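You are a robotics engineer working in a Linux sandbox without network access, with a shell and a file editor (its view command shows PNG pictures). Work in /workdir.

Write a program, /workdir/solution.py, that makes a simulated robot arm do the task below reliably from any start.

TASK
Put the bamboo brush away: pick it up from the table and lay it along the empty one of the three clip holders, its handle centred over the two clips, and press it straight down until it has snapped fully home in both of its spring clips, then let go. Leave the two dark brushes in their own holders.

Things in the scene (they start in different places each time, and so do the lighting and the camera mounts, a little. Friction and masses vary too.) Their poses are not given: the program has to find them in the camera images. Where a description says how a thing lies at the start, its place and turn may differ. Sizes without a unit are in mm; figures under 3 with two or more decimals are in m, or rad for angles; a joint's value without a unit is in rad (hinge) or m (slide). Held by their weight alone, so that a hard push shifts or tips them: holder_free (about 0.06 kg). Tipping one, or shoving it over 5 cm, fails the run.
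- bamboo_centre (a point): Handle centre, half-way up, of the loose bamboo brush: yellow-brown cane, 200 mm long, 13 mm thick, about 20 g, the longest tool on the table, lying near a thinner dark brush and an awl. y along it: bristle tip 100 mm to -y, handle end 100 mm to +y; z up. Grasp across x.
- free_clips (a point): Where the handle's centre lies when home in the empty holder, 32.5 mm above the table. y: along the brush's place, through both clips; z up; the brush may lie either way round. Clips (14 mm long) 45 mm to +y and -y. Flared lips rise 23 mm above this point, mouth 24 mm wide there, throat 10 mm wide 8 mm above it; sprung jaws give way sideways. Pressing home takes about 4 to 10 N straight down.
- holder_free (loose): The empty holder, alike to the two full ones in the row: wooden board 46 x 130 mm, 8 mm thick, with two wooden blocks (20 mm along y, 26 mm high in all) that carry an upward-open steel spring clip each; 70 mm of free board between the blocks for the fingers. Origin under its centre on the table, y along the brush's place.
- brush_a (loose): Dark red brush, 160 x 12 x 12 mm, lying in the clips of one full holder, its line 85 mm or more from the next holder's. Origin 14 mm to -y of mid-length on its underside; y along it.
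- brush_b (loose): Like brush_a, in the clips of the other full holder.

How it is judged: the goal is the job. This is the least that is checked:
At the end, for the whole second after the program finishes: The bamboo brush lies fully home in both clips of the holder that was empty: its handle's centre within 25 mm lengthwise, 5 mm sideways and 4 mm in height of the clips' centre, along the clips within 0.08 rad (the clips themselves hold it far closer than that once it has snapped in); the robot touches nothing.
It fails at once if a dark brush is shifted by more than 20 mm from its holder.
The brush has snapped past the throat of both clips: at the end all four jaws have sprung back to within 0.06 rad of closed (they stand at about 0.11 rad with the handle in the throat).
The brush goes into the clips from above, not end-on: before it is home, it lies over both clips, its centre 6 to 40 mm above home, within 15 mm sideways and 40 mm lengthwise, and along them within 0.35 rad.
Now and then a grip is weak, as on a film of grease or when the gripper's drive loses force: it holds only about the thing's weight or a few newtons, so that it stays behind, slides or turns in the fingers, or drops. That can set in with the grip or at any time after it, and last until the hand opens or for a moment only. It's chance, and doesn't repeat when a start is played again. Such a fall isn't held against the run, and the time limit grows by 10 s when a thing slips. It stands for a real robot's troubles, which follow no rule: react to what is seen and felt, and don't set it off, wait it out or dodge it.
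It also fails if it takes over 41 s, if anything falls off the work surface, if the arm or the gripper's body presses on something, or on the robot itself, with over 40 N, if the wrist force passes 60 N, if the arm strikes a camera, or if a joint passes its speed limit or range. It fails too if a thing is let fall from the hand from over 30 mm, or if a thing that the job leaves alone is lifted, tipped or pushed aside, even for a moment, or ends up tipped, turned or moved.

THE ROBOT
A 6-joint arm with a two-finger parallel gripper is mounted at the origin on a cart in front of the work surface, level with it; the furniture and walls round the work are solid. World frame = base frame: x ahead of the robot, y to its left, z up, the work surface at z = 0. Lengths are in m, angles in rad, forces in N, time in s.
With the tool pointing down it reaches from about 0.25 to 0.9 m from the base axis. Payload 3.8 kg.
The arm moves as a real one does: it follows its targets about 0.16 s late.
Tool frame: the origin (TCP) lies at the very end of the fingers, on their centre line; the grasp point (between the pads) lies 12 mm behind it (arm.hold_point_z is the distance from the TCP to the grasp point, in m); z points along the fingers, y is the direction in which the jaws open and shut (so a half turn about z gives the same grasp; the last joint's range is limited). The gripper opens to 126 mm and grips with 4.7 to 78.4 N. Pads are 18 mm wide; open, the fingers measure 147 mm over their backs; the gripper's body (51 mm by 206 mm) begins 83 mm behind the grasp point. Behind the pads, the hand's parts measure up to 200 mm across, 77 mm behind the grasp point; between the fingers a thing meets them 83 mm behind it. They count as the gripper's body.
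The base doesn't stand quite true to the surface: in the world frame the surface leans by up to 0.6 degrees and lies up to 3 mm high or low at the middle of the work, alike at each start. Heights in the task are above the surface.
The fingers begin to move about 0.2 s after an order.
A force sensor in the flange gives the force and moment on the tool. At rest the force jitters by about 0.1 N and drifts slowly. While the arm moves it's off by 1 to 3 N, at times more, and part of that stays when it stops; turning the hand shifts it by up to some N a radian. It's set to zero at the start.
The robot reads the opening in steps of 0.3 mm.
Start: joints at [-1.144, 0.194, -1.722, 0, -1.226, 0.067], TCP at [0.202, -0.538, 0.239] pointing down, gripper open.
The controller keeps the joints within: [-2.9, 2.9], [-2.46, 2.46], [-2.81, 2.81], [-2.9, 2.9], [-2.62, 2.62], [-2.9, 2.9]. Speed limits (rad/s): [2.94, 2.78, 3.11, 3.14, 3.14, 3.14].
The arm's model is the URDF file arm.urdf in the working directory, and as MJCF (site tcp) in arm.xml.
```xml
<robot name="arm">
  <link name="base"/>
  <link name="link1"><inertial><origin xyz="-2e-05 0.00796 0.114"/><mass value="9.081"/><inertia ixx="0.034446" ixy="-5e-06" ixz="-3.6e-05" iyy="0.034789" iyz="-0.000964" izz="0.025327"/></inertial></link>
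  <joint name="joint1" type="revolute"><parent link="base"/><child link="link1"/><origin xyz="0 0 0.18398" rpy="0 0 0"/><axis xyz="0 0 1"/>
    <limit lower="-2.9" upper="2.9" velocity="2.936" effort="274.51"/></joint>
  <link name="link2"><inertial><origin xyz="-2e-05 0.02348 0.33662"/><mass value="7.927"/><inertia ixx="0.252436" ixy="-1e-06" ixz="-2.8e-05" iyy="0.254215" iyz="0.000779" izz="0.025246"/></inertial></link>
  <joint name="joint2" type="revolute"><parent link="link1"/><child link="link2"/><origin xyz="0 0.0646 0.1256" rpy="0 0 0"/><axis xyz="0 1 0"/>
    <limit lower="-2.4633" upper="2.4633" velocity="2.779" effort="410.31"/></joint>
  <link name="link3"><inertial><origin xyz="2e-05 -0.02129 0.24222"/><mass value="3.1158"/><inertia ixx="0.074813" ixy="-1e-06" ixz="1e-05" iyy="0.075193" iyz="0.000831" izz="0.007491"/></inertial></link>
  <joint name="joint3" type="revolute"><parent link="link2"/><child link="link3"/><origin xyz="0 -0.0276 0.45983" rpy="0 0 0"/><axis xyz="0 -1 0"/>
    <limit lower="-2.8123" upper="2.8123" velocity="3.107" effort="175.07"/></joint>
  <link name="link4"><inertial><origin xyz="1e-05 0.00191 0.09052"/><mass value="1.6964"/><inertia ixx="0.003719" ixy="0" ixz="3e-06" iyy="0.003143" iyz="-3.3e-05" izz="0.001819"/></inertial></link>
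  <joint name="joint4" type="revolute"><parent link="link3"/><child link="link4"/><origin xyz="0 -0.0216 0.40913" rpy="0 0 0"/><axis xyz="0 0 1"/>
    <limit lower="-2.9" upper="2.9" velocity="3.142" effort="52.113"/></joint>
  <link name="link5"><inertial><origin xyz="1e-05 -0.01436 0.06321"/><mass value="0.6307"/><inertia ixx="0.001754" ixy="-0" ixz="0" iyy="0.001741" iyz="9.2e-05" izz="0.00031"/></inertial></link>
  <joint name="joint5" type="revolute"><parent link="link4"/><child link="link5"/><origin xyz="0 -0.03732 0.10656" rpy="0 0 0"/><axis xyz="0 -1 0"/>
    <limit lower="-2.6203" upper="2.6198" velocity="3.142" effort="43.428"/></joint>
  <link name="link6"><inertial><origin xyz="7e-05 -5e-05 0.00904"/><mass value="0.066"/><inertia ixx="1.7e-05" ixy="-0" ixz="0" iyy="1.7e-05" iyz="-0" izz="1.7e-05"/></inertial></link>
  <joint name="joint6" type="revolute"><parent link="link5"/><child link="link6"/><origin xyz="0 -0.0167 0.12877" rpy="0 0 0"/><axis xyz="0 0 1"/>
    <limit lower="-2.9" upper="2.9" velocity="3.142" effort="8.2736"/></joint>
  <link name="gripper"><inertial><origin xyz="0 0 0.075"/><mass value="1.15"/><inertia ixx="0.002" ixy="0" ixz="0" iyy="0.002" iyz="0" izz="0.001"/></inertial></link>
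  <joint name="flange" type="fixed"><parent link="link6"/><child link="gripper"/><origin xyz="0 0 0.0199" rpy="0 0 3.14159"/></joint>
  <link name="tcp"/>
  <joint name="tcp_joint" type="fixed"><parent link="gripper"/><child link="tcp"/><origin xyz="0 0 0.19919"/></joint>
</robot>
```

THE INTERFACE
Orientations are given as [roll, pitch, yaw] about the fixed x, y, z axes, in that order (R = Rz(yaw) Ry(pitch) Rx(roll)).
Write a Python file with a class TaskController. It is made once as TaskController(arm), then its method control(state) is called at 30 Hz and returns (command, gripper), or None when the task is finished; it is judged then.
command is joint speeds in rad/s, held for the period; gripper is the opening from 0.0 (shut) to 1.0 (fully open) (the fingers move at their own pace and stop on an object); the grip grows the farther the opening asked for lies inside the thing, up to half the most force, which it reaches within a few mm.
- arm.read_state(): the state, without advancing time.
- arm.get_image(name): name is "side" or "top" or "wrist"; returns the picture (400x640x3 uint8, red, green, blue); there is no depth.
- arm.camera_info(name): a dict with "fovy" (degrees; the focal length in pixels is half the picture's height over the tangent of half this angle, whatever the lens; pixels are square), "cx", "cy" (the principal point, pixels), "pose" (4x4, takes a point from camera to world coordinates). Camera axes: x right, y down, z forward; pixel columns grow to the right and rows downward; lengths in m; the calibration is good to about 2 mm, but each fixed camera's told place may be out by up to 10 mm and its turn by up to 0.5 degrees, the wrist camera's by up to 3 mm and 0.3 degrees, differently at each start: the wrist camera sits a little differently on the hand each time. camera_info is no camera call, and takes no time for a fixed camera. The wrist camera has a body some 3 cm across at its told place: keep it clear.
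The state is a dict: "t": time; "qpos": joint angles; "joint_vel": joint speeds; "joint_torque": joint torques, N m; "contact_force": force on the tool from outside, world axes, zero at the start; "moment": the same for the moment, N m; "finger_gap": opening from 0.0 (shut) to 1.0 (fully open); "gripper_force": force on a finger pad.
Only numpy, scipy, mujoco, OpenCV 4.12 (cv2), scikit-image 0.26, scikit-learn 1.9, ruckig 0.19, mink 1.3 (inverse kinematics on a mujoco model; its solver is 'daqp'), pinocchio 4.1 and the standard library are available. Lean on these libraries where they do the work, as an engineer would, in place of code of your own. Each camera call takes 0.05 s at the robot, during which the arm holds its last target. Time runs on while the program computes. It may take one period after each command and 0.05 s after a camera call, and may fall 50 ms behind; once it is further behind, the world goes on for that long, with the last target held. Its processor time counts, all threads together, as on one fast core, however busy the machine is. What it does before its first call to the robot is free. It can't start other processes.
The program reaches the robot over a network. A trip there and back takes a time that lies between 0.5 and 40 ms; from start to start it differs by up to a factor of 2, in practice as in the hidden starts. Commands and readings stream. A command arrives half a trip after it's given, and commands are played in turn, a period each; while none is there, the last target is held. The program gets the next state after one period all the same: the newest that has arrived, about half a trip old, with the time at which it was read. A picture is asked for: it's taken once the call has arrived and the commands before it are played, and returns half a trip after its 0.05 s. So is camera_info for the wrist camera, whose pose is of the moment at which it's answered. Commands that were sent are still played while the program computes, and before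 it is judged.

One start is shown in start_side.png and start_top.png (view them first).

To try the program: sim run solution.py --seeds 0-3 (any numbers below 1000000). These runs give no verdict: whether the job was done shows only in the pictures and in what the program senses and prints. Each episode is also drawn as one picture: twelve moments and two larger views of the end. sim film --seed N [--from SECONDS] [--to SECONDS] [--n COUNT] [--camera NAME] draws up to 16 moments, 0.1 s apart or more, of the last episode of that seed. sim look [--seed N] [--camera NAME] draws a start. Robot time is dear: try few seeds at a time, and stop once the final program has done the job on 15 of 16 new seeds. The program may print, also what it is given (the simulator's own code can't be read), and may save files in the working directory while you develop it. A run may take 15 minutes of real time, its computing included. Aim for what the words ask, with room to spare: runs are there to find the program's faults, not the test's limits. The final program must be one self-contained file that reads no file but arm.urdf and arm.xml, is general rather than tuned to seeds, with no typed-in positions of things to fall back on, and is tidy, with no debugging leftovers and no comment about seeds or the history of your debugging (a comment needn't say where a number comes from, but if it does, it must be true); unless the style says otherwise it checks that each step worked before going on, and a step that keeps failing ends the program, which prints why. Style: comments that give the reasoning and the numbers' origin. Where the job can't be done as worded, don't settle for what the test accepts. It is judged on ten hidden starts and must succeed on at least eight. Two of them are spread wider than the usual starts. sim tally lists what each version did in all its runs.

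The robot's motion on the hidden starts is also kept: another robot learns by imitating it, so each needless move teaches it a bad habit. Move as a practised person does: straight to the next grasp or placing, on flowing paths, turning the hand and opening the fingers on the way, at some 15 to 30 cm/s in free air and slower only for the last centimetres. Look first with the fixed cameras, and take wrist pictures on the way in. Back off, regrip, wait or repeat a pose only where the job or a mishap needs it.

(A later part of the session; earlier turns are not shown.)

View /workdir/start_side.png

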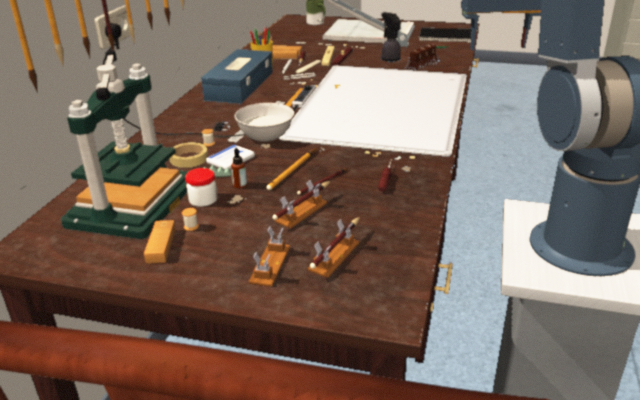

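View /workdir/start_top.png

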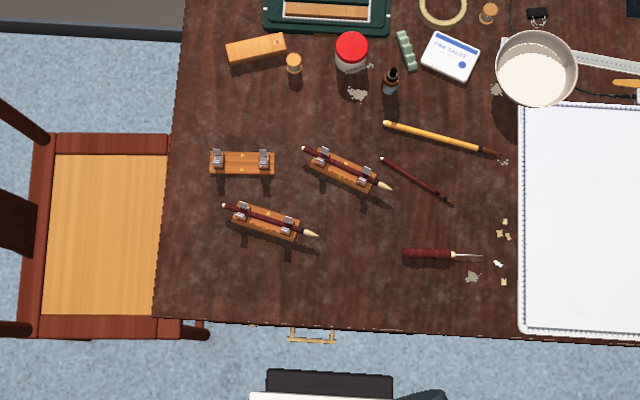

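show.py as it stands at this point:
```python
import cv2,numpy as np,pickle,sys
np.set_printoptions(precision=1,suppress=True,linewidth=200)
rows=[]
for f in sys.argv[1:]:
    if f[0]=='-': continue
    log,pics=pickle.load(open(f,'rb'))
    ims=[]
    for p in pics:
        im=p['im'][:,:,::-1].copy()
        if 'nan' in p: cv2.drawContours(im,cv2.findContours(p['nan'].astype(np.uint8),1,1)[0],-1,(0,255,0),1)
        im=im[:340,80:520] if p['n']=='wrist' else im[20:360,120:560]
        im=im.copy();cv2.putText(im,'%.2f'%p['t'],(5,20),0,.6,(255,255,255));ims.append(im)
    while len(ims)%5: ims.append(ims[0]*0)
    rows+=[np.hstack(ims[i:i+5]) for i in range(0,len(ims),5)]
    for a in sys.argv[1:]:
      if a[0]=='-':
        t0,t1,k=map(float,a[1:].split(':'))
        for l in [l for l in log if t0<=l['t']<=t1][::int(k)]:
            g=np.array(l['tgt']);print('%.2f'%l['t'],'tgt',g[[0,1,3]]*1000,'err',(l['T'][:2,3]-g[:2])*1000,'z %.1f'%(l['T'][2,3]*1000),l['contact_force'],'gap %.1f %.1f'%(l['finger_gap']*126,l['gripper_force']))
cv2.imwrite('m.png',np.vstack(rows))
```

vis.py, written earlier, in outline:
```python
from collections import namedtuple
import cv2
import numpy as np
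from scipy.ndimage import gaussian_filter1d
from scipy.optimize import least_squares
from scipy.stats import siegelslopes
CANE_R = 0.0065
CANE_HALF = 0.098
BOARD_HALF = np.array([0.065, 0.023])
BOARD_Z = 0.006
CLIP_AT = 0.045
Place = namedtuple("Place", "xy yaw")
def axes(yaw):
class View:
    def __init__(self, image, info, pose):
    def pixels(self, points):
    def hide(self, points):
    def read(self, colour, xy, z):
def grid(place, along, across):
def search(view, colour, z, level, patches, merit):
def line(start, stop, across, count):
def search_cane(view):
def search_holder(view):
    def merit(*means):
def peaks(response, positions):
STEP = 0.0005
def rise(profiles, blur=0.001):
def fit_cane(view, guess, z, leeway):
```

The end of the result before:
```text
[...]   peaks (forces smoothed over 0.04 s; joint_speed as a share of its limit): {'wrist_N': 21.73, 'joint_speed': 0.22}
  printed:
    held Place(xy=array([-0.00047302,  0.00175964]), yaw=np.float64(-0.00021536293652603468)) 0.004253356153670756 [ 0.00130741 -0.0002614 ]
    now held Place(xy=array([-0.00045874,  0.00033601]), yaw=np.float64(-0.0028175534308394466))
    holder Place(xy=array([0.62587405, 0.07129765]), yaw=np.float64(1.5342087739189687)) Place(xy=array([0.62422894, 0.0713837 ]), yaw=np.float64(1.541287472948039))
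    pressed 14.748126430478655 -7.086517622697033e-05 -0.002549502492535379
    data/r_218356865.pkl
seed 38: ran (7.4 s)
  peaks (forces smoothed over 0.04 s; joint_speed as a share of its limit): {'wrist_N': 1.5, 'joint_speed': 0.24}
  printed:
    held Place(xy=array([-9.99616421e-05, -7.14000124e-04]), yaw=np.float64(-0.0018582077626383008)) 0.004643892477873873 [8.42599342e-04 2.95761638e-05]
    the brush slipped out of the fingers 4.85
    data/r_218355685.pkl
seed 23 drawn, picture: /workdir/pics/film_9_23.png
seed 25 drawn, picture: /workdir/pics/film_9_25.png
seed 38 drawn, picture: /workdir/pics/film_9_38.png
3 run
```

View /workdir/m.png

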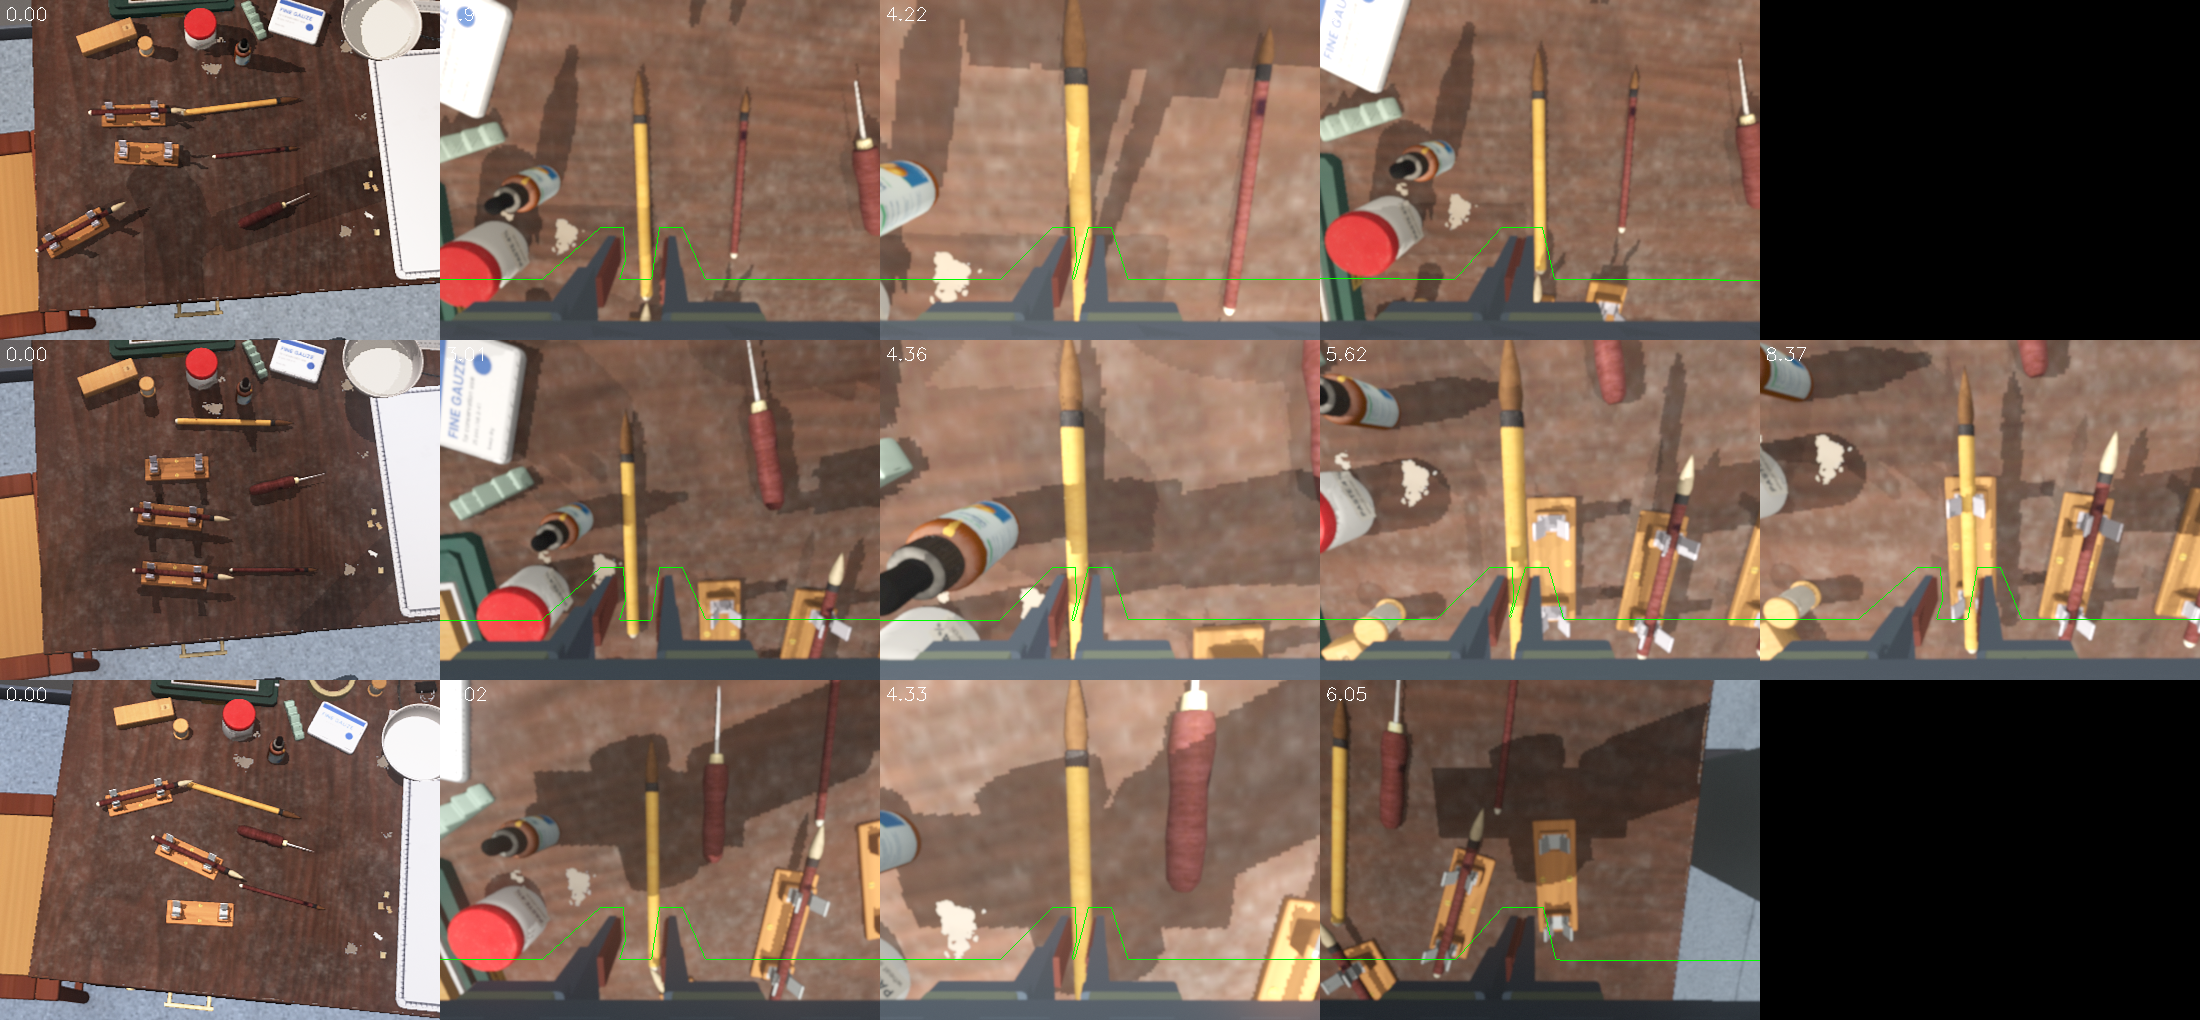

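```bash
cd /workdir; python show.py data/r_218355982.pkl data/r_218355685.pkl -3.8:4.95:1; python show.py data/r_218356865.pkl -4:5:2;  python show.py data/r_218356865.pkl -5.6:8:2; sim film --seed 38 --from 4.2 --to 5.3 --n 12 --camera side
```

```text
3.82 tgt [660.  -42.5   1.5] err [0.7 0.2] z 18.3 [-0.4 -1.7  0.2] gap 27.9 0.0
3.85 tgt [660.  -42.5   1.1] err [0.5 0.3] z 14.0 [ 0.4 -1.9 -0. ] gap 27.9 0.0
3.88 tgt [660.  -42.5   1. ] err [0.2 0.3] z 10.2 [ 0.  -1.6  0.1] gap 27.9 0.0
3.92 tgt [660.  -42.5   1. ] err [-0.   0.4] z 7.1 [-0.3 -1.5 -0.6] gap 27.9 0.0
3.95 tgt [660.  -42.5   1. ] err [-0.2  0.4] z 4.7 [-0.2 -1.8 -0.8] gap 27.9 0.0
3.98 tgt [660.  -42.5   1. ] err [-0.3  0.4] z 3.1 [-0.2 -1.4 -0.5] gap 27.9 0.0
4.02 tgt [660.  -42.5   1. ] err [-0.1  0.4] z 2.2 [-0.6 -1.3  0. ] gap 27.9 0.0
4.05 tgt [660.  -42.5   1. ] err [0.1 0.4] z 1.9 [-0.  -1.2  0.6] gap 27.9 0.0
4.08 tgt [660.  -42.5   1. ] err [0.4 0.4] z 1.8 [-0.1 -1.3  0.9] gap 27.9 0.0
4.12 tgt [660.  -42.5   1. ] err [0.6 0.4] z 1.9 [ 0.2 -1.   1.2] gap 25.3 0.0
4.15 tgt [660.  -42.5   1. ] err [0.7 0.4] z 1.8 [ 0.1 -1.   0.8] gap 20.4 0.0
4.18 tgt [660.  -42.5   1. ] err [0.8 0.4] z 1.9 [ 0.2 -1.   1. ] gap 14.1 0.2
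4.22 tgt [660.  -42.5   1. ] err [0.9 0.4] z 1.9 [ 0.1 -0.9  1.4] gap 12.7 39.2
4.30 tgt [660.  -42.5   1.3] err [0.9 0.4] z 1.9 [-0.  -1.2  1.3] gap 12.7 39.2
4.33 tgt [660.  -42.5   2.1] err [0.9 0.4] z 1.9 [ 0.1 -1.1  1.3] gap 12.7 39.2
4.37 tgt [660.  -42.5   3.5] err [0.9 0.4] z 1.9 [-0.2 -0.9  1.3] gap 12.7 39.2
4.40 tgt [660.  -42.5   5.8] err [0.9 0.4] z 1.8 [-0.1 -1.   0.9] gap 12.7 22.0
4.43 tgt [660.  -42.5   9.2] err [0.9 0.4] z 1.9 [-0.1 -0.9  0.7] gap 12.9 7.0
4.47 tgt [660.  -42.5  13.6] err [0.9 0.4] z 1.9 [-0.  -0.9  1. ] gap 12.9 2.4
4.50 tgt [660.  -42.5  18.9] err [0.9 0.4] z 1.9 [ 0.1 -1.   0.8] gap 12.9 1.7
4.53 tgt [660.  -42.5  25.3] err [0.9 0.4] z 1.9 [ 0.  -0.8 -0.4] gap 12.9 1.6
4.57 tgt [660.  -42.5  32.4] err [0.6 0.4] z 2.7 [ 0.6 -1.2 -0.3] gap 12.9 1.5
4.60 tgt [660.  -42.5  40.2] err [-0.6  0.3] z 4.6 [ 1.  -0.7 -1.5] gap 12.9 1.5
4.63 tgt [660.  -42.5  48.3] err [-1.9  0.3] z 7.8 [-0.1 -1.3 -1.8] gap 12.9 1.5
4.67 tgt [660.  -42.5  56.6] err [-3.   0.2] z 12.3 [ 0.1 -1.2 -1.9] gap 12.4 0.0
4.70 tgt [660.  -42.5  64.8] err [-3.9  0.1] z 17.9 [ 0.1 -1.3 -1.8] gap 6.3 0.0
4.73 tgt [660.  -42.5  72.6] err [-4.6  0. ] z 24.6 [-0.5 -1.3 -1.4] gap 3.2 0.0
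4.77 tgt [660.  -42.5  79.9] err [-4.5 -0.1] z 32.2 [ 0.3 -1.8 -0.1] gap 1.4 0.0
4.80 tgt [660.  -42.5  86.4] err [-4.1 -0.2] z 40.4 [-0.1 -0.7 -0.9] gap 0.9 0.0
4.83 tgt [660.  -42.5  92.1] err [-3.5 -0.3] z 48.8 [-0.6 -0.8 -0.9] gap 0.6 0.0
4.87 tgt [660.  -42.5  97.5] err [-2.8 -0.5] z 57.1 [-0.9 -0.7  0.1] gap 0.6 0.0
4.90 tgt [660.  -42.5 102.6] err [-2.2 -0.6] z 65.2 [-0.4 -1.8  0.3] gap 0.6 0.0
4.93 tgt [660.  -42.5 107.7] err [-1.7 -0.7] z 72.8 [-0.6 -1.5  1. ] gap 0.6 0.0
3.80 tgt [667.8   3.1   9.1] err [1.2 0.6] z 35.9 [ 0.2 -0.1  0.2] gap 27.9 0.0
3.83 tgt [667.8   3.1   5.8] err [1.1 0.5] z 30.9 [-0.3 -1.4 -0.2] gap 27.9 0.0
3.87 tgt [667.8   3.1   3.4] err [1.  0.3] z 25.8 [-0.8 -0.7  0.1] gap 27.9 0.0
3.90 tgt [667.8   3.1   2. ] err [0.9 0.2] z 21.0 [-0.5 -0.4  0.2] gap 27.9 0.0
3.93 tgt [667.8   3.1   1.3] err [0.6 0.2] z 16.4 [ 0.2 -0.2 -1.1] gap 27.9 0.0
3.97 tgt [667.8   3.1   1. ] err [0.4 0.1] z 12.3 [ 0.5  1.  -0.6] gap 27.9 0.0
4.00 tgt [667.8   3.1   1. ] err [0.1 0. ] z 8.8 [ 0.9 -0.4 -0.6] gap 27.9 0.0
4.03 tgt [667.8   3.1   1. ] err [-0.1  0. ] z 6.0 [ 0.2 -0.1 -1. ] gap 27.9 0.0
4.07 tgt [667.8   3.1   1. ] err [-0.3 -0. ] z 4.0 [-0.2 -0.3 -0.9] gap 27.9 0.0
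4.10 tgt [667.8   3.1   1. ] err [-0.2 -0. ] z 2.7 [-1.4  0.2 -0.4] gap 27.9 0.0
4.13 tgt [667.8   3.1   1. ] err [-0.1 -0. ] z 2.0 [-1.1  0.4 -0.1] gap 27.9 0.0
4.17 tgt [667.8   3.1   1. ] err [ 0.2 -0. ] z 1.8 [-1.1  1.   0.2] gap 27.9 0.0
4.20 tgt [667.8   3.1   1. ] err [ 0.5 -0. ] z 1.9 [-0.8  0.8  0.6] gap 27.9 0.0
4.23 tgt [667.8   3.1   1. ] err [0.7 0. ] z 1.9 [-0.8  0.9  0.3] gap 25.3 0.0
4.27 tgt [667.8   3.1   1. ] err [0.8 0. ] z 1.9 [-0.8  1.1  0.4] gap 20.4 0.0
4.30 tgt [667.8   3.1   1. ] err [0.8 0. ] z 1.9 [-1.1  1.   0.2] gap 14.1 0.2
4.33 tgt [667.8   3.1   1. ] err [0.8 0. ] z 1.9 [-0.7  0.9  0.4] gap 12.7 39.2
4.42 tgt [667.8   3.1   1.3] err [0.8 0. ] z 1.9 [-1.   0.7  0.2] gap 12.7 39.2
4.45 tgt [667.8   3.1   2.1] err [0.8 0. ] z 1.9 [-1.3  0.8  0.3] gap 12.7 39.2
4.48 tgt [667.8   3.1   3.5] err [0.8 0. ] z 1.9 [-1.   1.   0.2] gap 12.7 39.2
4.52 tgt [667.8   3.1   5.8] err [0.8 0. ] z 1.9 [-1.3  1.   0.6] gap 12.7 29.4
4.55 tgt [667.8   3.1   9.2] err [0.9 0. ] z 1.9 [-1.1  0.9  0.3] gap 12.9 9.3
4.58 tgt [667.8   3.1  13.6] err [0.8 0. ] z 1.9 [-1.3  0.9  0.6] gap 12.9 3.0
4.62 tgt [667.8   3.1  18.9] err [0.8 0. ] z 1.9 [-1.1  0.8  0.2] gap 12.9 0.9
4.65 tgt [667.8   3.1  25.3] err [0.8 0. ] z 1.9 [-1.2  0.7 -0.7] gap 12.9 0.5
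4.68 tgt [667.8   3.1  32.4] err [ 0.6 -0. ] z 2.7 [-0.1  0.4 -1.1] gap 12.9 0.4
4.72 tgt [667.8   3.1  40.2] err [-0.5 -0.1] z 4.6 [ 0.5  0.4 -1.9] gap 12.9 0.4
4.75 tgt [667.8   3.1  48.3] err [-1.8 -0.3] z 7.7 [ 0.4 -0.2 -1.5] gap 12.9 0.4
4.78 tgt [667.8   3.1  56.6] err [-2.9 -0.4] z 12.2 [-0.2  0.3 -1.4] gap 12.7 0.0
4.82 tgt [667.8   3.1  64.8] err [-3.8 -0.6] z 17.8 [-0.8 -0.7 -0.7] gap 8.1 0.0
4.85 tgt [667.5   3.1  72.6] err [-4.2 -0.7] z 24.5 [-1.9  0.5 -0.5] gap 4.0 0.0
4.88 tgt [666.9   3.3  79.9] err [-3.5 -1. ] z 32.1 [-0.6  1.3 -1.1] gap 2.0 0.0
4.92 tgt [665.6   3.5  86.4] err [-1.8 -1.3] z 40.3 [-0.5  0.4 -0.2] gap 0.9 0.0
4.95 tgt [663.5   3.8  92.1] err [ 0.9 -1.7] z 48.7 [-0.9  0.1  0.4] gap 0.6 0.0
4.03 tgt [717.3 -30.9   1. ] err [ 2.4 -0.4] z 10.7 [-0.5  1.  -0.5] gap 27.9 0.0
4.09 tgt [717.3 -30.9   1. ] err [ 0.9 -0.3] z 5.0 [-0.6  0.1 -0.6] gap 27.9 0.0
4.16 tgt [717.3 -30.9   1. ] err [ 0.5 -0.3] z 2.5 [-0.8 -0.2  0.7] gap 27.9 0.0
4.22 tgt [717.3 -30.9   1. ] err [ 0.9 -0.3] z 2.2 [-0.6  0.2  1.6] gap 27.9 0.0
4.29 tgt [717.3 -30.9   1. ] err [ 1.2 -0.3] z 2.2 [-0.9  0.3  1.1] gap 20.4 0.0
4.36 tgt [717.3 -30.9   1. ] err [ 1.3 -0.3] z 2.2 [-1.   0.1  1.9] gap 12.7 39.2
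4.48 tgt [717.3 -30.9   2.1] err [ 1.3 -0.3] z 2.2 [-0.9  0.5  1.8] gap 12.7 39.2
4.55 tgt [717.3 -30.9   5.8] err [ 1.3 -0.2] z 2.3 [-0.9 -0.2  1.8] gap 12.7 39.2
4.62 tgt [717.3 -30.9  13.6] err [1.4 0.1] z 2.3 [-0.8  0.1  1.6] gap 12.7 39.2
4.68 tgt [717.3 -30.9  25.3] err [1.4 0.4] z 2.3 [-0.7  0.1  1. ] gap 12.7 39.2
4.75 tgt [717.3 -30.9  40.2] err [-0.1  0.4] z 4.5 [ 0.1  1.4 -1.2] gap 12.7 39.2
4.82 tgt [717.3 -30.9  56.6] err [-2.5  0.3] z 11.9 [-0.6  0.2 -1.3] gap 12.7 39.2
4.88 tgt [717.1 -30.7  72.6] err [-4.1 -0.2] z 24.0 [-1.3 -0.4 -0.5] gap 12.7 39.2
4.95 tgt [715.3 -28.7  86.3] err [-2.4 -2.4] z 39.8 [-0.9 -0.   0.4] gap 12.7 39.2
5.62 tgt [626.8  70.3 100.5] err [ 11.5 -12.7] z 107.7 [-1.6  1.5 -0. ] gap 12.7 39.2
5.73 tgt [625.8  71.3  95.3] err [ 6.9 -6.7] z 106.9 [-1.6  0.6  1.7] gap 12.7 39.2
5.80 tgt [625.4  71.3  88.9] err [ 4.8 -2.9] z 105.0 [-1.1  1.   1.1] gap 12.7 39.2
5.87 tgt [624.5  71.3  82.2] err [ 4.9 -1.1] z 102.3 [-1.1  1.5  0.9] gap 12.7 39.2
5.93 tgt [624.2  71.4  75.6] err [ 5.3 -0.4] z 99.2 [-1.   0.9  1.3] gap 12.7 39.2
6.00 tgt [624.2  71.4  68.9] err [ 4.8 -0.4] z 93.5 [-1.1  0.8  1.4] gap 12.7 39.2
6.07 tgt [624.2  71.4  62.2] err [ 3.5 -0.5] z 85.7 [-1.5  1.1 -0. ] gap 12.7 39.2
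6.13 tgt [624.2  71.4  56.2] err [ 2.2 -0.6] z 77.2 [-1.   0.7  0.1] gap 12.7 39.2
6.20 tgt [624.2  71.4  52.2] err [ 1.4 -0.6] z 69.1 [-0.8  1.   0.5] gap 12.7 39.2
6.27 tgt [624.2  71.4  49.7] err [ 0.8 -0.6] z 62.0 [-0.9  0.5  0.5] gap 12.7 39.2
6.33 tgt [624.2  71.4  47.2] err [ 0.5 -0.6] z 56.4 [-0.7  0.8  0.1] gap 12.7 39.2
6.40 tgt [624.2  71.4  44.6] err [ 0.4 -0.6] z 52.5 [-1.1  0.2  0.3] gap 12.7 39.2
6.47 tgt [624.2  71.4  41.9] err [ 0.7 -0.5] z 49.8 [-1.3  0.3  0.9] gap 12.7 39.2
6.53 tgt [624.2  71.4  39.2] err [ 1.1 -0.4] z 47.6 [-0.6 -0.3  0.4] gap 12.7 39.2
6.60 tgt [624.2  71.4  36.6] err [ 1.3 -0.3] z 45.3 [-0.9 -0.3  4.5] gap 12.7 39.2
6.67 tgt [624.2  71.4  33.9] err [1.6 0.1] z 43.0 [-1.5  0.3  5.8] gap 12.7 39.2
6.73 tgt [624.2  71.4  31.2] err [1.6 0.4] z 40.3 [-1.   0.2  3.6] gap 12.7 39.2
6.80 tgt [624.2  71.4  29. ] err [1.4 0.5] z 37.3 [-0.7  0.9  3.5] gap 12.7 39.2
6.87 tgt [624.2  71.4  28.3] err [1.2 0.5] z 34.4 [-0.1  0.5  3. ] gap 12.7 39.2
6.93 tgt [624.2  71.4  27.9] err [1.  0.5] z 31.8 [-0.4  0.6  3.3] gap 12.7 39.2
7.00 tgt [624.2  71.4  27.5] err [0.6 0.5] z 29.9 [-0.6  0.8  1.4] gap 12.7 39.2
7.07 tgt [624.2  71.4  27.1] err [0.2 0.4] z 28.7 [-0.6 -0.   0.2] gap 12.7 39.2
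7.13 tgt [624.2  71.4  26.7] err [0.2 0.4] z 28.2 [-2.2  0.8  5.2] gap 12.7 39.2
7.20 tgt [624.2  71.4  26.3] err [0.3 0.5] z 28.2 [-1.6  0.6  7.5] gap 12.7 39.2
7.27 tgt [624.2  71.4  25.9] err [0.5 0.5] z 28.2 [-2.7  0.4 10. ] gap 12.7 39.2
7.33 tgt [624.2  71.4  25.5] err [0.7 0.5] z 28.2 [-3.8  0.8 15.5] gap 12.7 39.2
7.40 tgt [624.2  71.4  26.1] err [0.7 0.5] z 28.1 [-4.8  0.6 20.5] gap 12.7 39.2
7.47 tgt [624.2  71.4  27.9] err [0.7 0.5] z 28.1 [-5.6  0.7 23. ] gap 12.7 39.2
7.53 tgt [624.2  71.4  29.1] err [0.7 0.5] z 28.1 [-5.7  0.7 22.8] gap 12.7 39.2
7.60 tgt [624.2  71.4  29.2] err [0.8 0.6] z 27.9 [0.2 1.1 1.8] gap 20.1 0.0
7.67 tgt [624.2  71.4  29.9] err [0.7 0.5] z 27.8 [-0.3  1.1  1.1] gap 26.2 0.0
7.73 tgt [624.2  71.4  32.9] err [0.7 0.5] z 27.8 [-0.5  0.9  0.9] gap 27.6 0.0
7.80 tgt [624.2  71.4  39.9] err [0.7 0.5] z 27.8 [-0.5  1.   0.9] gap 27.9 0.0
7.87 tgt [624.2  71.4  50.5] err [-0.   0.4] z 28.0 [-0.3  0.1 -0.1] gap 27.9 0.0
7.93 tgt [624.2  71.4  63.3] err [-2.5 -0.1] z 30.9 [-0.4 -0.1 -0.7] gap 27.9 0.0
8.00 tgt [624.2  71.4  76.6] err [-4.5 -0.6] z 37.9 [-0.4  1.2 -0.4] gap 27.9 0.0
picture: /workdir/pics/part_0_38.png
```

```bash
cd /workdir; python - <<'E'
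import cv2,numpy as np,pickle
ims=[]
for f,k in (('data/r_218356865.pkl',1),('data/r_218356865.pkl',2),('data/r_218355982.pkl',1),('data/r_218355685.pkl',1)):
    log,p=pickle.load(open(f,'rb'));im=p[k]['im'][:,:,::-1].copy()
    big=cv2.resize(im[130:330,0:260],None,fx=3.5,fy=3.5,interpolation=cv2.INTER_CUBIC)
    for z in (0,.08,.09,.1):
        q=p[k]['P']@[.755,-.063,z,1];q=(q[:2]/q[2]-[0,130]+.5)*3.5;cv2.circle(big,tuple(int(a) for a in q),4,(0,255,0),-1)
    ims.append(big)
cv2.imwrite('m.png',np.vstack([np.hstack(ims[:2]),np.hstack(ims[2:])]))
E
```

View /workdir/m.png

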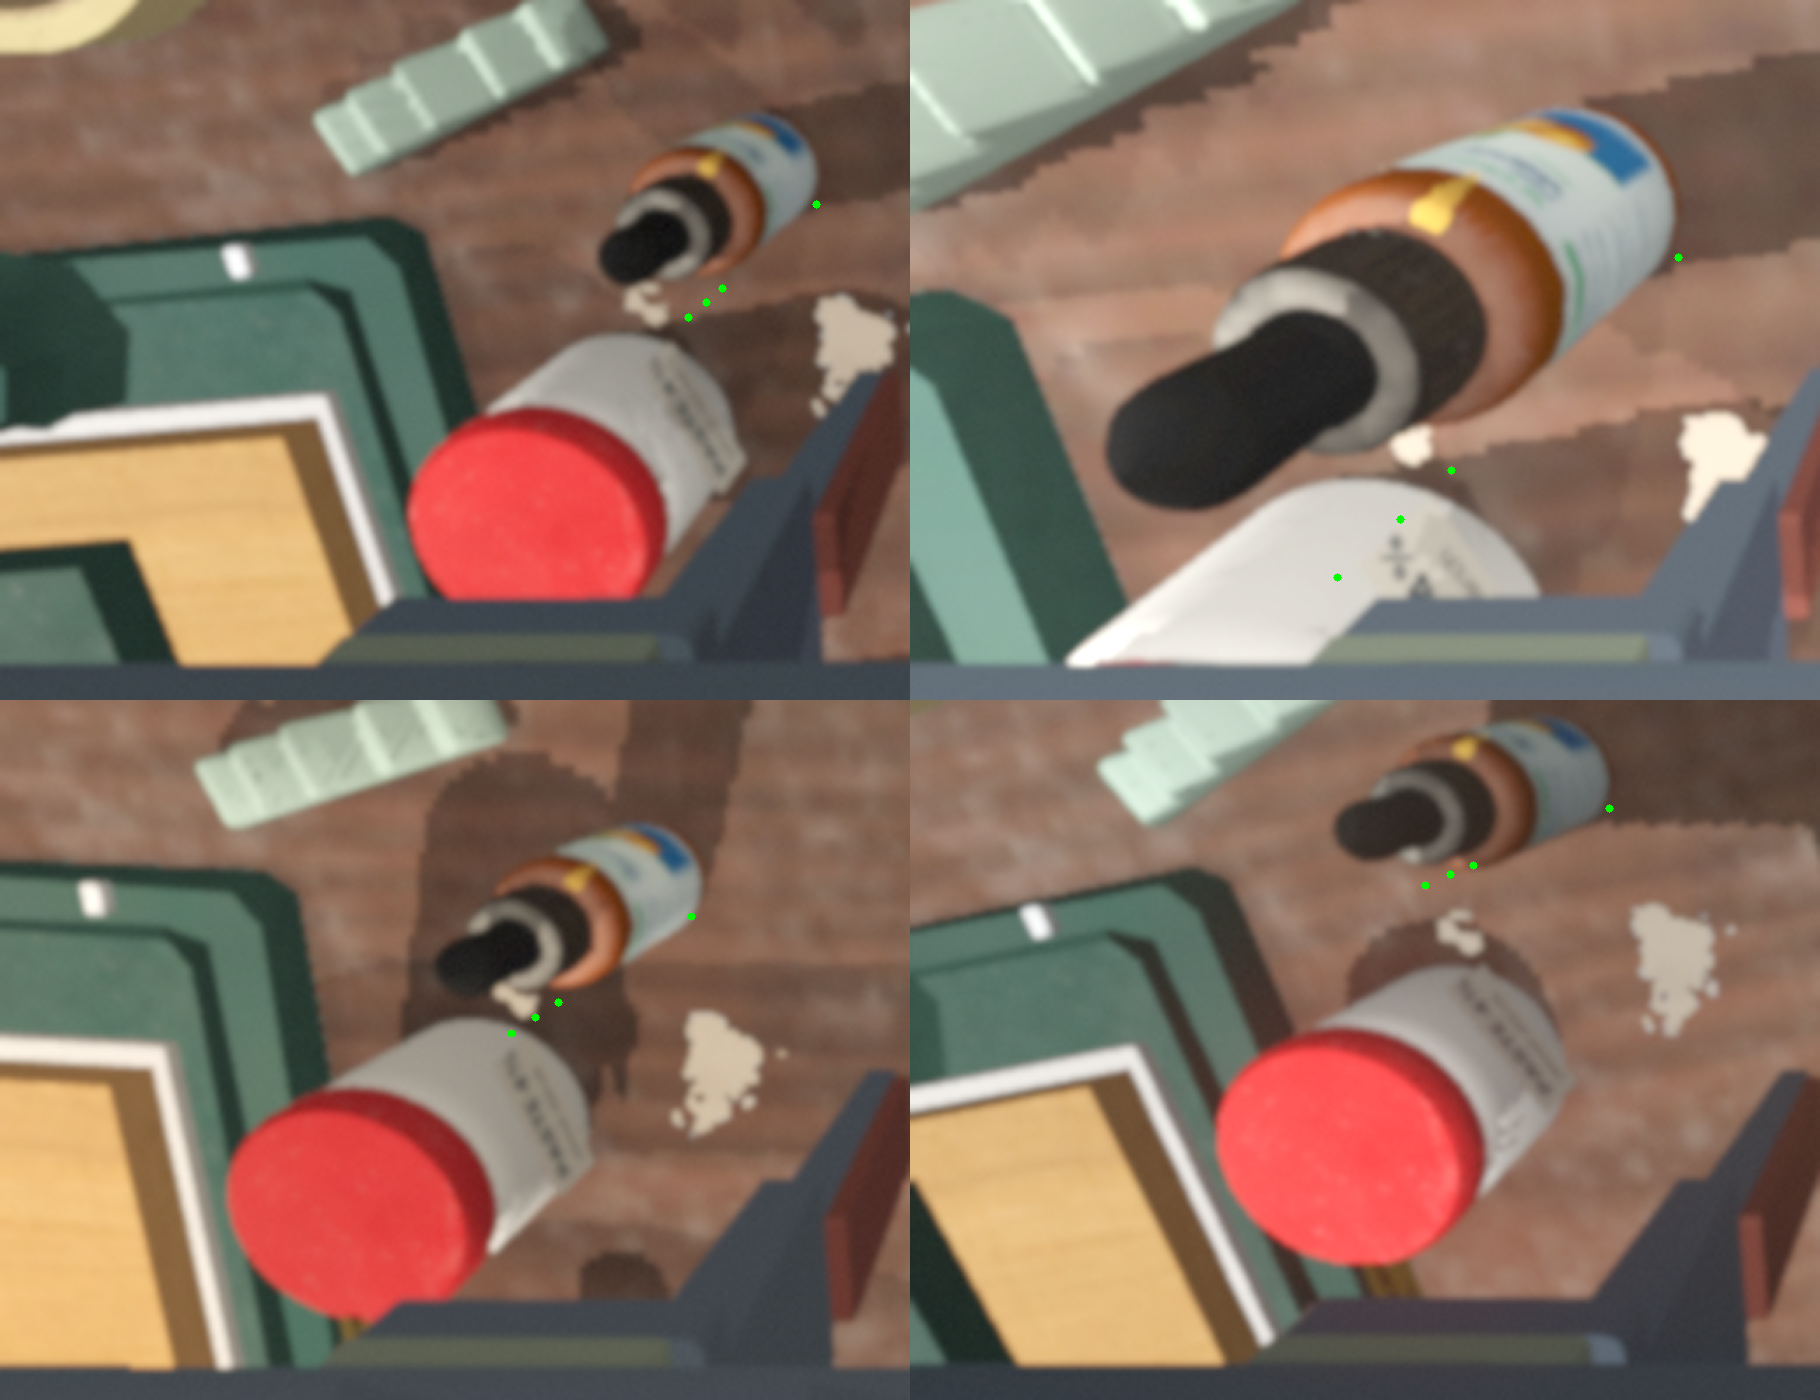

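```bash
cd /workdir; python - <<'E'
import numpy as np,pickle
A=[]
for f,k,px in (('data/r_218356865.pkl',1,(630,253)),('data/r_218356865.pkl',2,(1183-910,440)),('data/r_218355982.pkl',1,(468,965-700)),('data/r_218355685.pkl',1,(1368-910,830-700))):
    log,p=pickle.load(open(f,'rb'));P=p[k]['P'];u,v=np.array(px)/3.5-.5+[0,130]
    w=1/(P@[.77,-.07,.09,1])[2];A+=[w*(u*P[2]-P[0]),w*(v*P[2]-P[1])]
A=np.array(A);x=np.linalg.lstsq(A[:,:3],-A[:,3],rcond=None)[0];print(x,A@np.r_[x,1], 'radius',70/3.5/299*.095)
E
```

```text
[ 0.76391718 -0.07781337  0.10037768] [-0.95790616 -0.90151784 -1.3648574  -0.05901516  1.66999213 -0.41720095
  2.59900911  1.38523661] radius 0.0063545150501672235
```

```bash
cd /workdir; python - <<'E'
import cv2,numpy as np
out=[];big=[]
for s in range(4,44):
    im=cv2.imread('pics/look_%d.png'%s);b,g,r=cv2.split(cv2.blur(im.astype(np.float32),(3,3)));t=r+g+b+15
    m=((t<150)&(np.abs(r-b)/t<.055)&(np.abs(r-g)/t<.045)).astype(np.uint8)
    m=cv2.morphologyEx(m,cv2.MORPH_OPEN,np.ones((5,5),np.uint8))
    n,l,st,c=cv2.connectedComponentsWithStats(m[30:310,170:500]);print(s,[(int(a[0]+170),int(a[1]+30),int(k[4])) for a,k in zip(c[1:],st[1:])])
    im[m>0]=(255,0,255);out.append(cv2.resize(im[45:115,335:415],None,fx=3,fy=3,interpolation=0))
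cv2.imwrite('m.png',np.vstack([np.hstack(out[i:i+8]) for i in range(0,40,8)]))
E
```

View /workdir/m.png

```text
4 []
5 []
6 []
7 [(371, 60, 30)]
8 []
9 [(180, 36, 195)]
10 []
11 [(171, 53, 35)]
12 [(380, 73, 25)]
13 []
14 [(383, 76, 25)]
15 []
16 [(174, 39, 72), (389, 69, 25)]
17 []
18 [(394, 74, 25)]
19 [(379, 73, 25)]
20 [(373, 67, 30)]
21 []
22 [(174, 47, 45)]
23 []
24 [(171, 35, 36)]
25 []
26 []
27 [(376, 66, 34)]
28 [(362, 65, 34)]
29 [(387, 80, 25)]
30 [(174, 43, 25), (388, 66, 25)]
31 [(368, 65, 25)]
32 [(369, 68, 25)]
33 [(400, 89, 25)]
34 []
35 []
36 [(177, 48, 120)]
37 [(384, 74, 25)]
38 [(178, 39, 118)]
39 [(386, 62, 25)]
40 []
41 []
42 []
43 []
```

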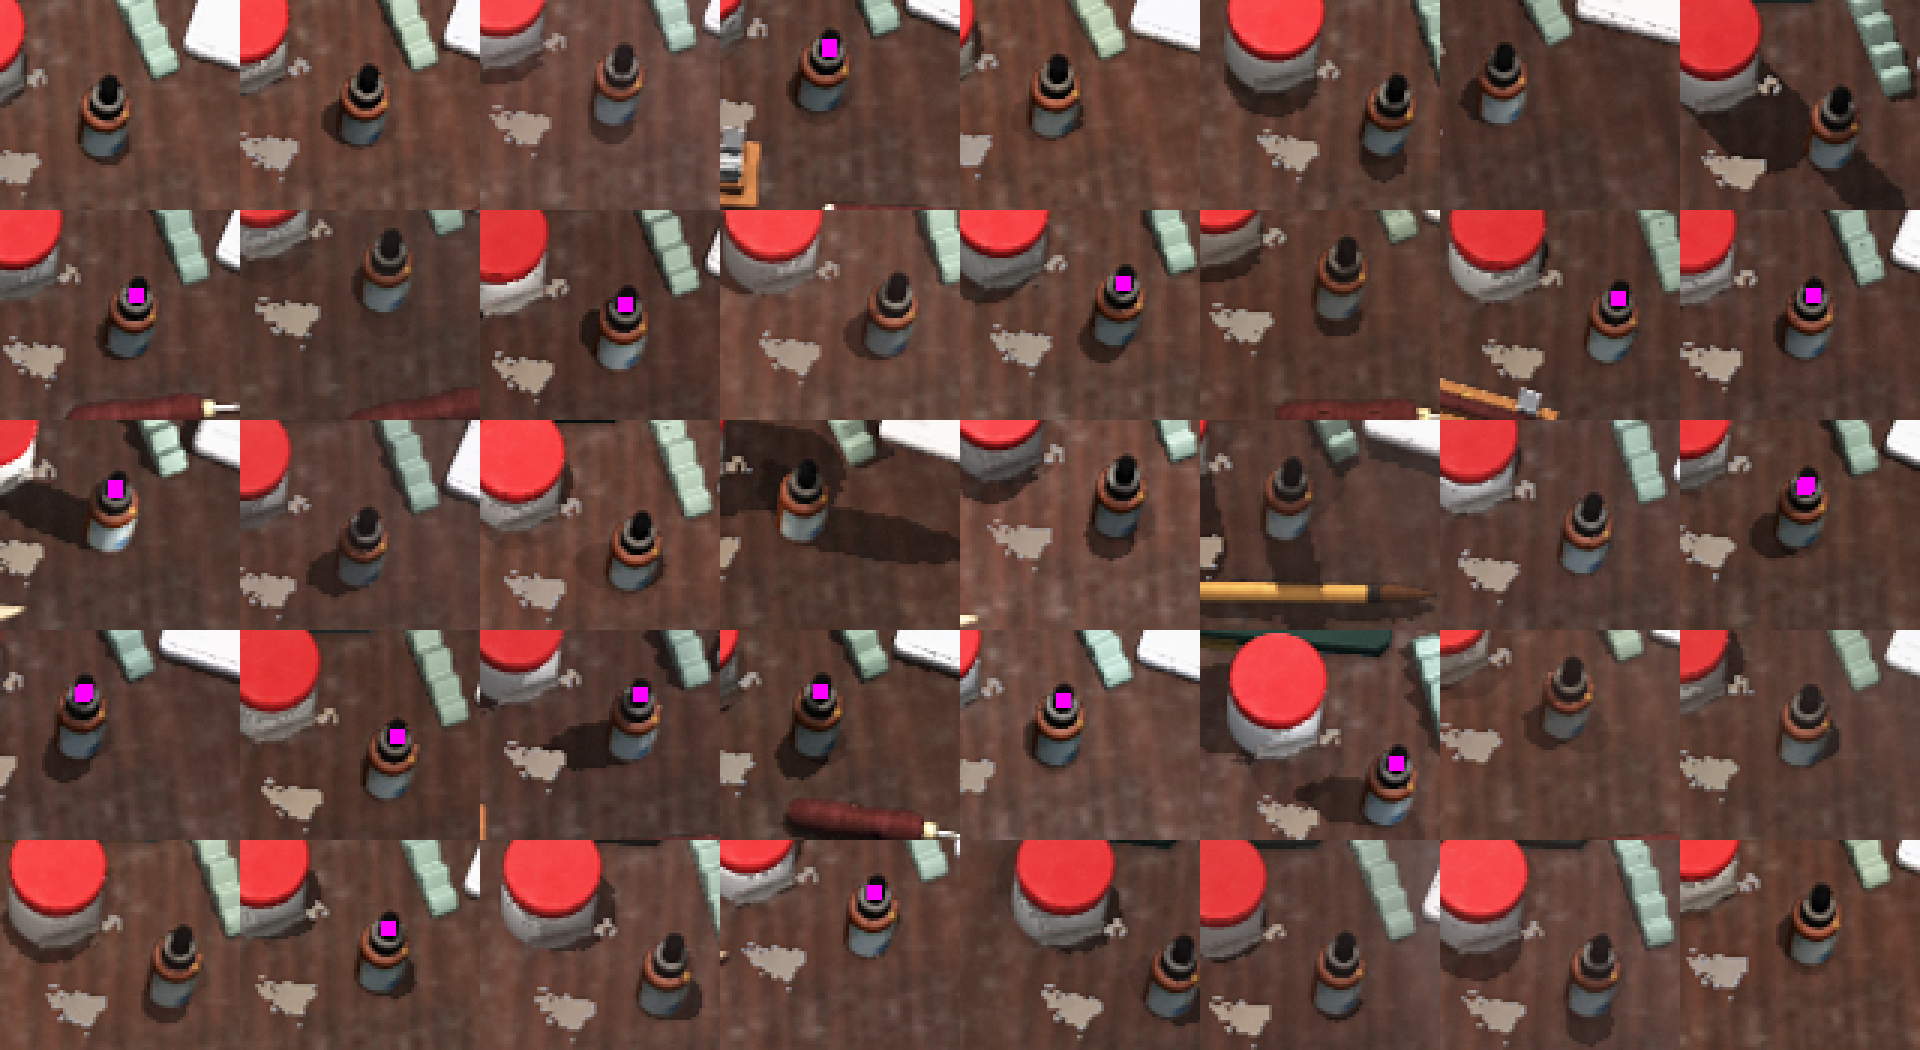

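```bash
cd /workdir; cat > t6.py <<'E'
import pickle,glob,time
from vis import *
i=pickle.load(open(sorted(glob.glob('data/p_*'))[0],'rb'))['top_i']
for s in range(4,44):
    im=cv2.imread('pics/look_%d.png'%s)[:,:,::-1];v=View(im,i,i['pose'])
    r,g,b=cv2.split(cv2.GaussianBlur(im.astype(np.float32),(0,0),1.3));total=r+g+b+15;blue=(b-r)/total
    xy=grid(Place(np.array([.25,-.3]),0.),np.arange(0,.6,.002),np.arange(0,.6,.002))
    R=lambda c,z,d=0:v.read(c,xy+[0,d],z)
    label=R(blue,0.0)
    m=np.nan_to_num(np.minimum.reduce([label-R(blue,0,.025),label-R(blue,0,-.025),label+.15,.4*(1-R(total,.095)/R(total,0)),R(blue,.095)+.25, 2*(R(blue,.095)-np.maximum(R(blue,.095,.018),R(blue,.095,-.018)))+.05]))
    k=np.unravel_index(m.argmax(),m.shape);p=xy[k];a=m.max();m[np.linalg.norm(xy-p,axis=2)<.03]=0;k2=np.unravel_index(m.argmax(),m.shape)
    print(s,p.round(3),'%.3f'%a,xy[k2].round(3),'%.3f'%m.max())
E
python t6.py
```

```text
4 [ 0.716 -0.054] 0.186 [0.632 0.178] 0.115
5 [ 0.722 -0.068] 0.170 [0.556 0.164] 0.144
6 [ 0.736 -0.078] 0.177 [0.542 0.096] 0.148
7 [ 0.744 -0.056] 0.195 [ 0.84 -0.22] 0.098
8 [ 0.728 -0.05 ] 0.156 [0.432 0.178] 0.146
9 [ 0.718 -0.106] 0.183 [0.558 0.126] 0.152
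10 [ 0.736 -0.03 ] 0.182 [0.632 0.12 ] 0.139
11 [ 0.704 -0.088] 0.189 [0.65  0.084] 0.138
12 [ 0.722 -0.074] 0.191 [0.552 0.18 ] 0.152
13 [ 0.75  -0.084] 0.176 [0.642 0.02 ] 0.149
14 [ 0.71 -0.08] 0.181 [0.48  0.128] 0.149
15 [ 0.722 -0.098] 0.162 [0.56  0.162] 0.146
16 [ 0.73  -0.088] 0.187 [0.424 0.116] 0.138
17 [ 0.748 -0.082] 0.145 [0.36  0.162] 0.131
18 [ 0.716 -0.102] 0.179 [0.486 0.022] 0.154
19 [ 0.72  -0.072] 0.188 [0.538 0.106] 0.143
20 [ 0.73  -0.062] 0.191 [0.476 0.146] 0.153
21 [ 0.708 -0.064] 0.168 [0.586 0.182] 0.137
22 [ 0.702 -0.088] 0.177 [0.636 0.074] 0.122
23 [ 0.738 -0.044] 0.173 [0.552 0.112] 0.137
24 [ 0.742 -0.09 ] 0.188 [0.38  0.166] 0.129
25 [ 0.74  -0.046] 0.175 [0.606 0.048] 0.140
26 [ 0.716 -0.082] 0.189 [0.604 0.044] 0.157
27 [ 0.734 -0.068] 0.190 [0.526 0.17 ] 0.154
28 [ 0.736 -0.04 ] 0.203 [0.6  0.19] 0.146
29 [ 0.704 -0.086] 0.178 [0.478 0.03 ] 0.129
30 [ 0.732 -0.088] 0.195 [0.674 0.122] 0.146
31 [ 0.738 -0.048] 0.185 [ 0.618 -0.018] 0.145
32 [ 0.732 -0.048] 0.206 [0.464 0.042] 0.153
33 [ 0.688 -0.11 ] 0.207 [0.542 0.182] 0.144
34 [ 0.75  -0.072] 0.147 [0.46 0.12] 0.137
35 [ 0.728 -0.07 ] 0.169 [0.564 0.142] 0.146
36 [ 0.706 -0.1  ] 0.160 [0.478 0.18 ] 0.122
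37 [ 0.716 -0.082] 0.190 [0.402 0.164] 0.126
38 [ 0.7   -0.108] 0.164 [0.39  0.004] 0.148
39 [ 0.742 -0.088] 0.187 [0.598 0.194] 0.149
40 [ 0.696 -0.126] 0.188 [0.546 0.008] 0.151
41 [ 0.704 -0.074] 0.170 [0.57  0.164] 0.143
42 [ 0.7   -0.086] 0.174 [0.48  0.138] 0.138
43 [ 0.736 -0.078] 0.157 [0.556 0.058] 0.136
```

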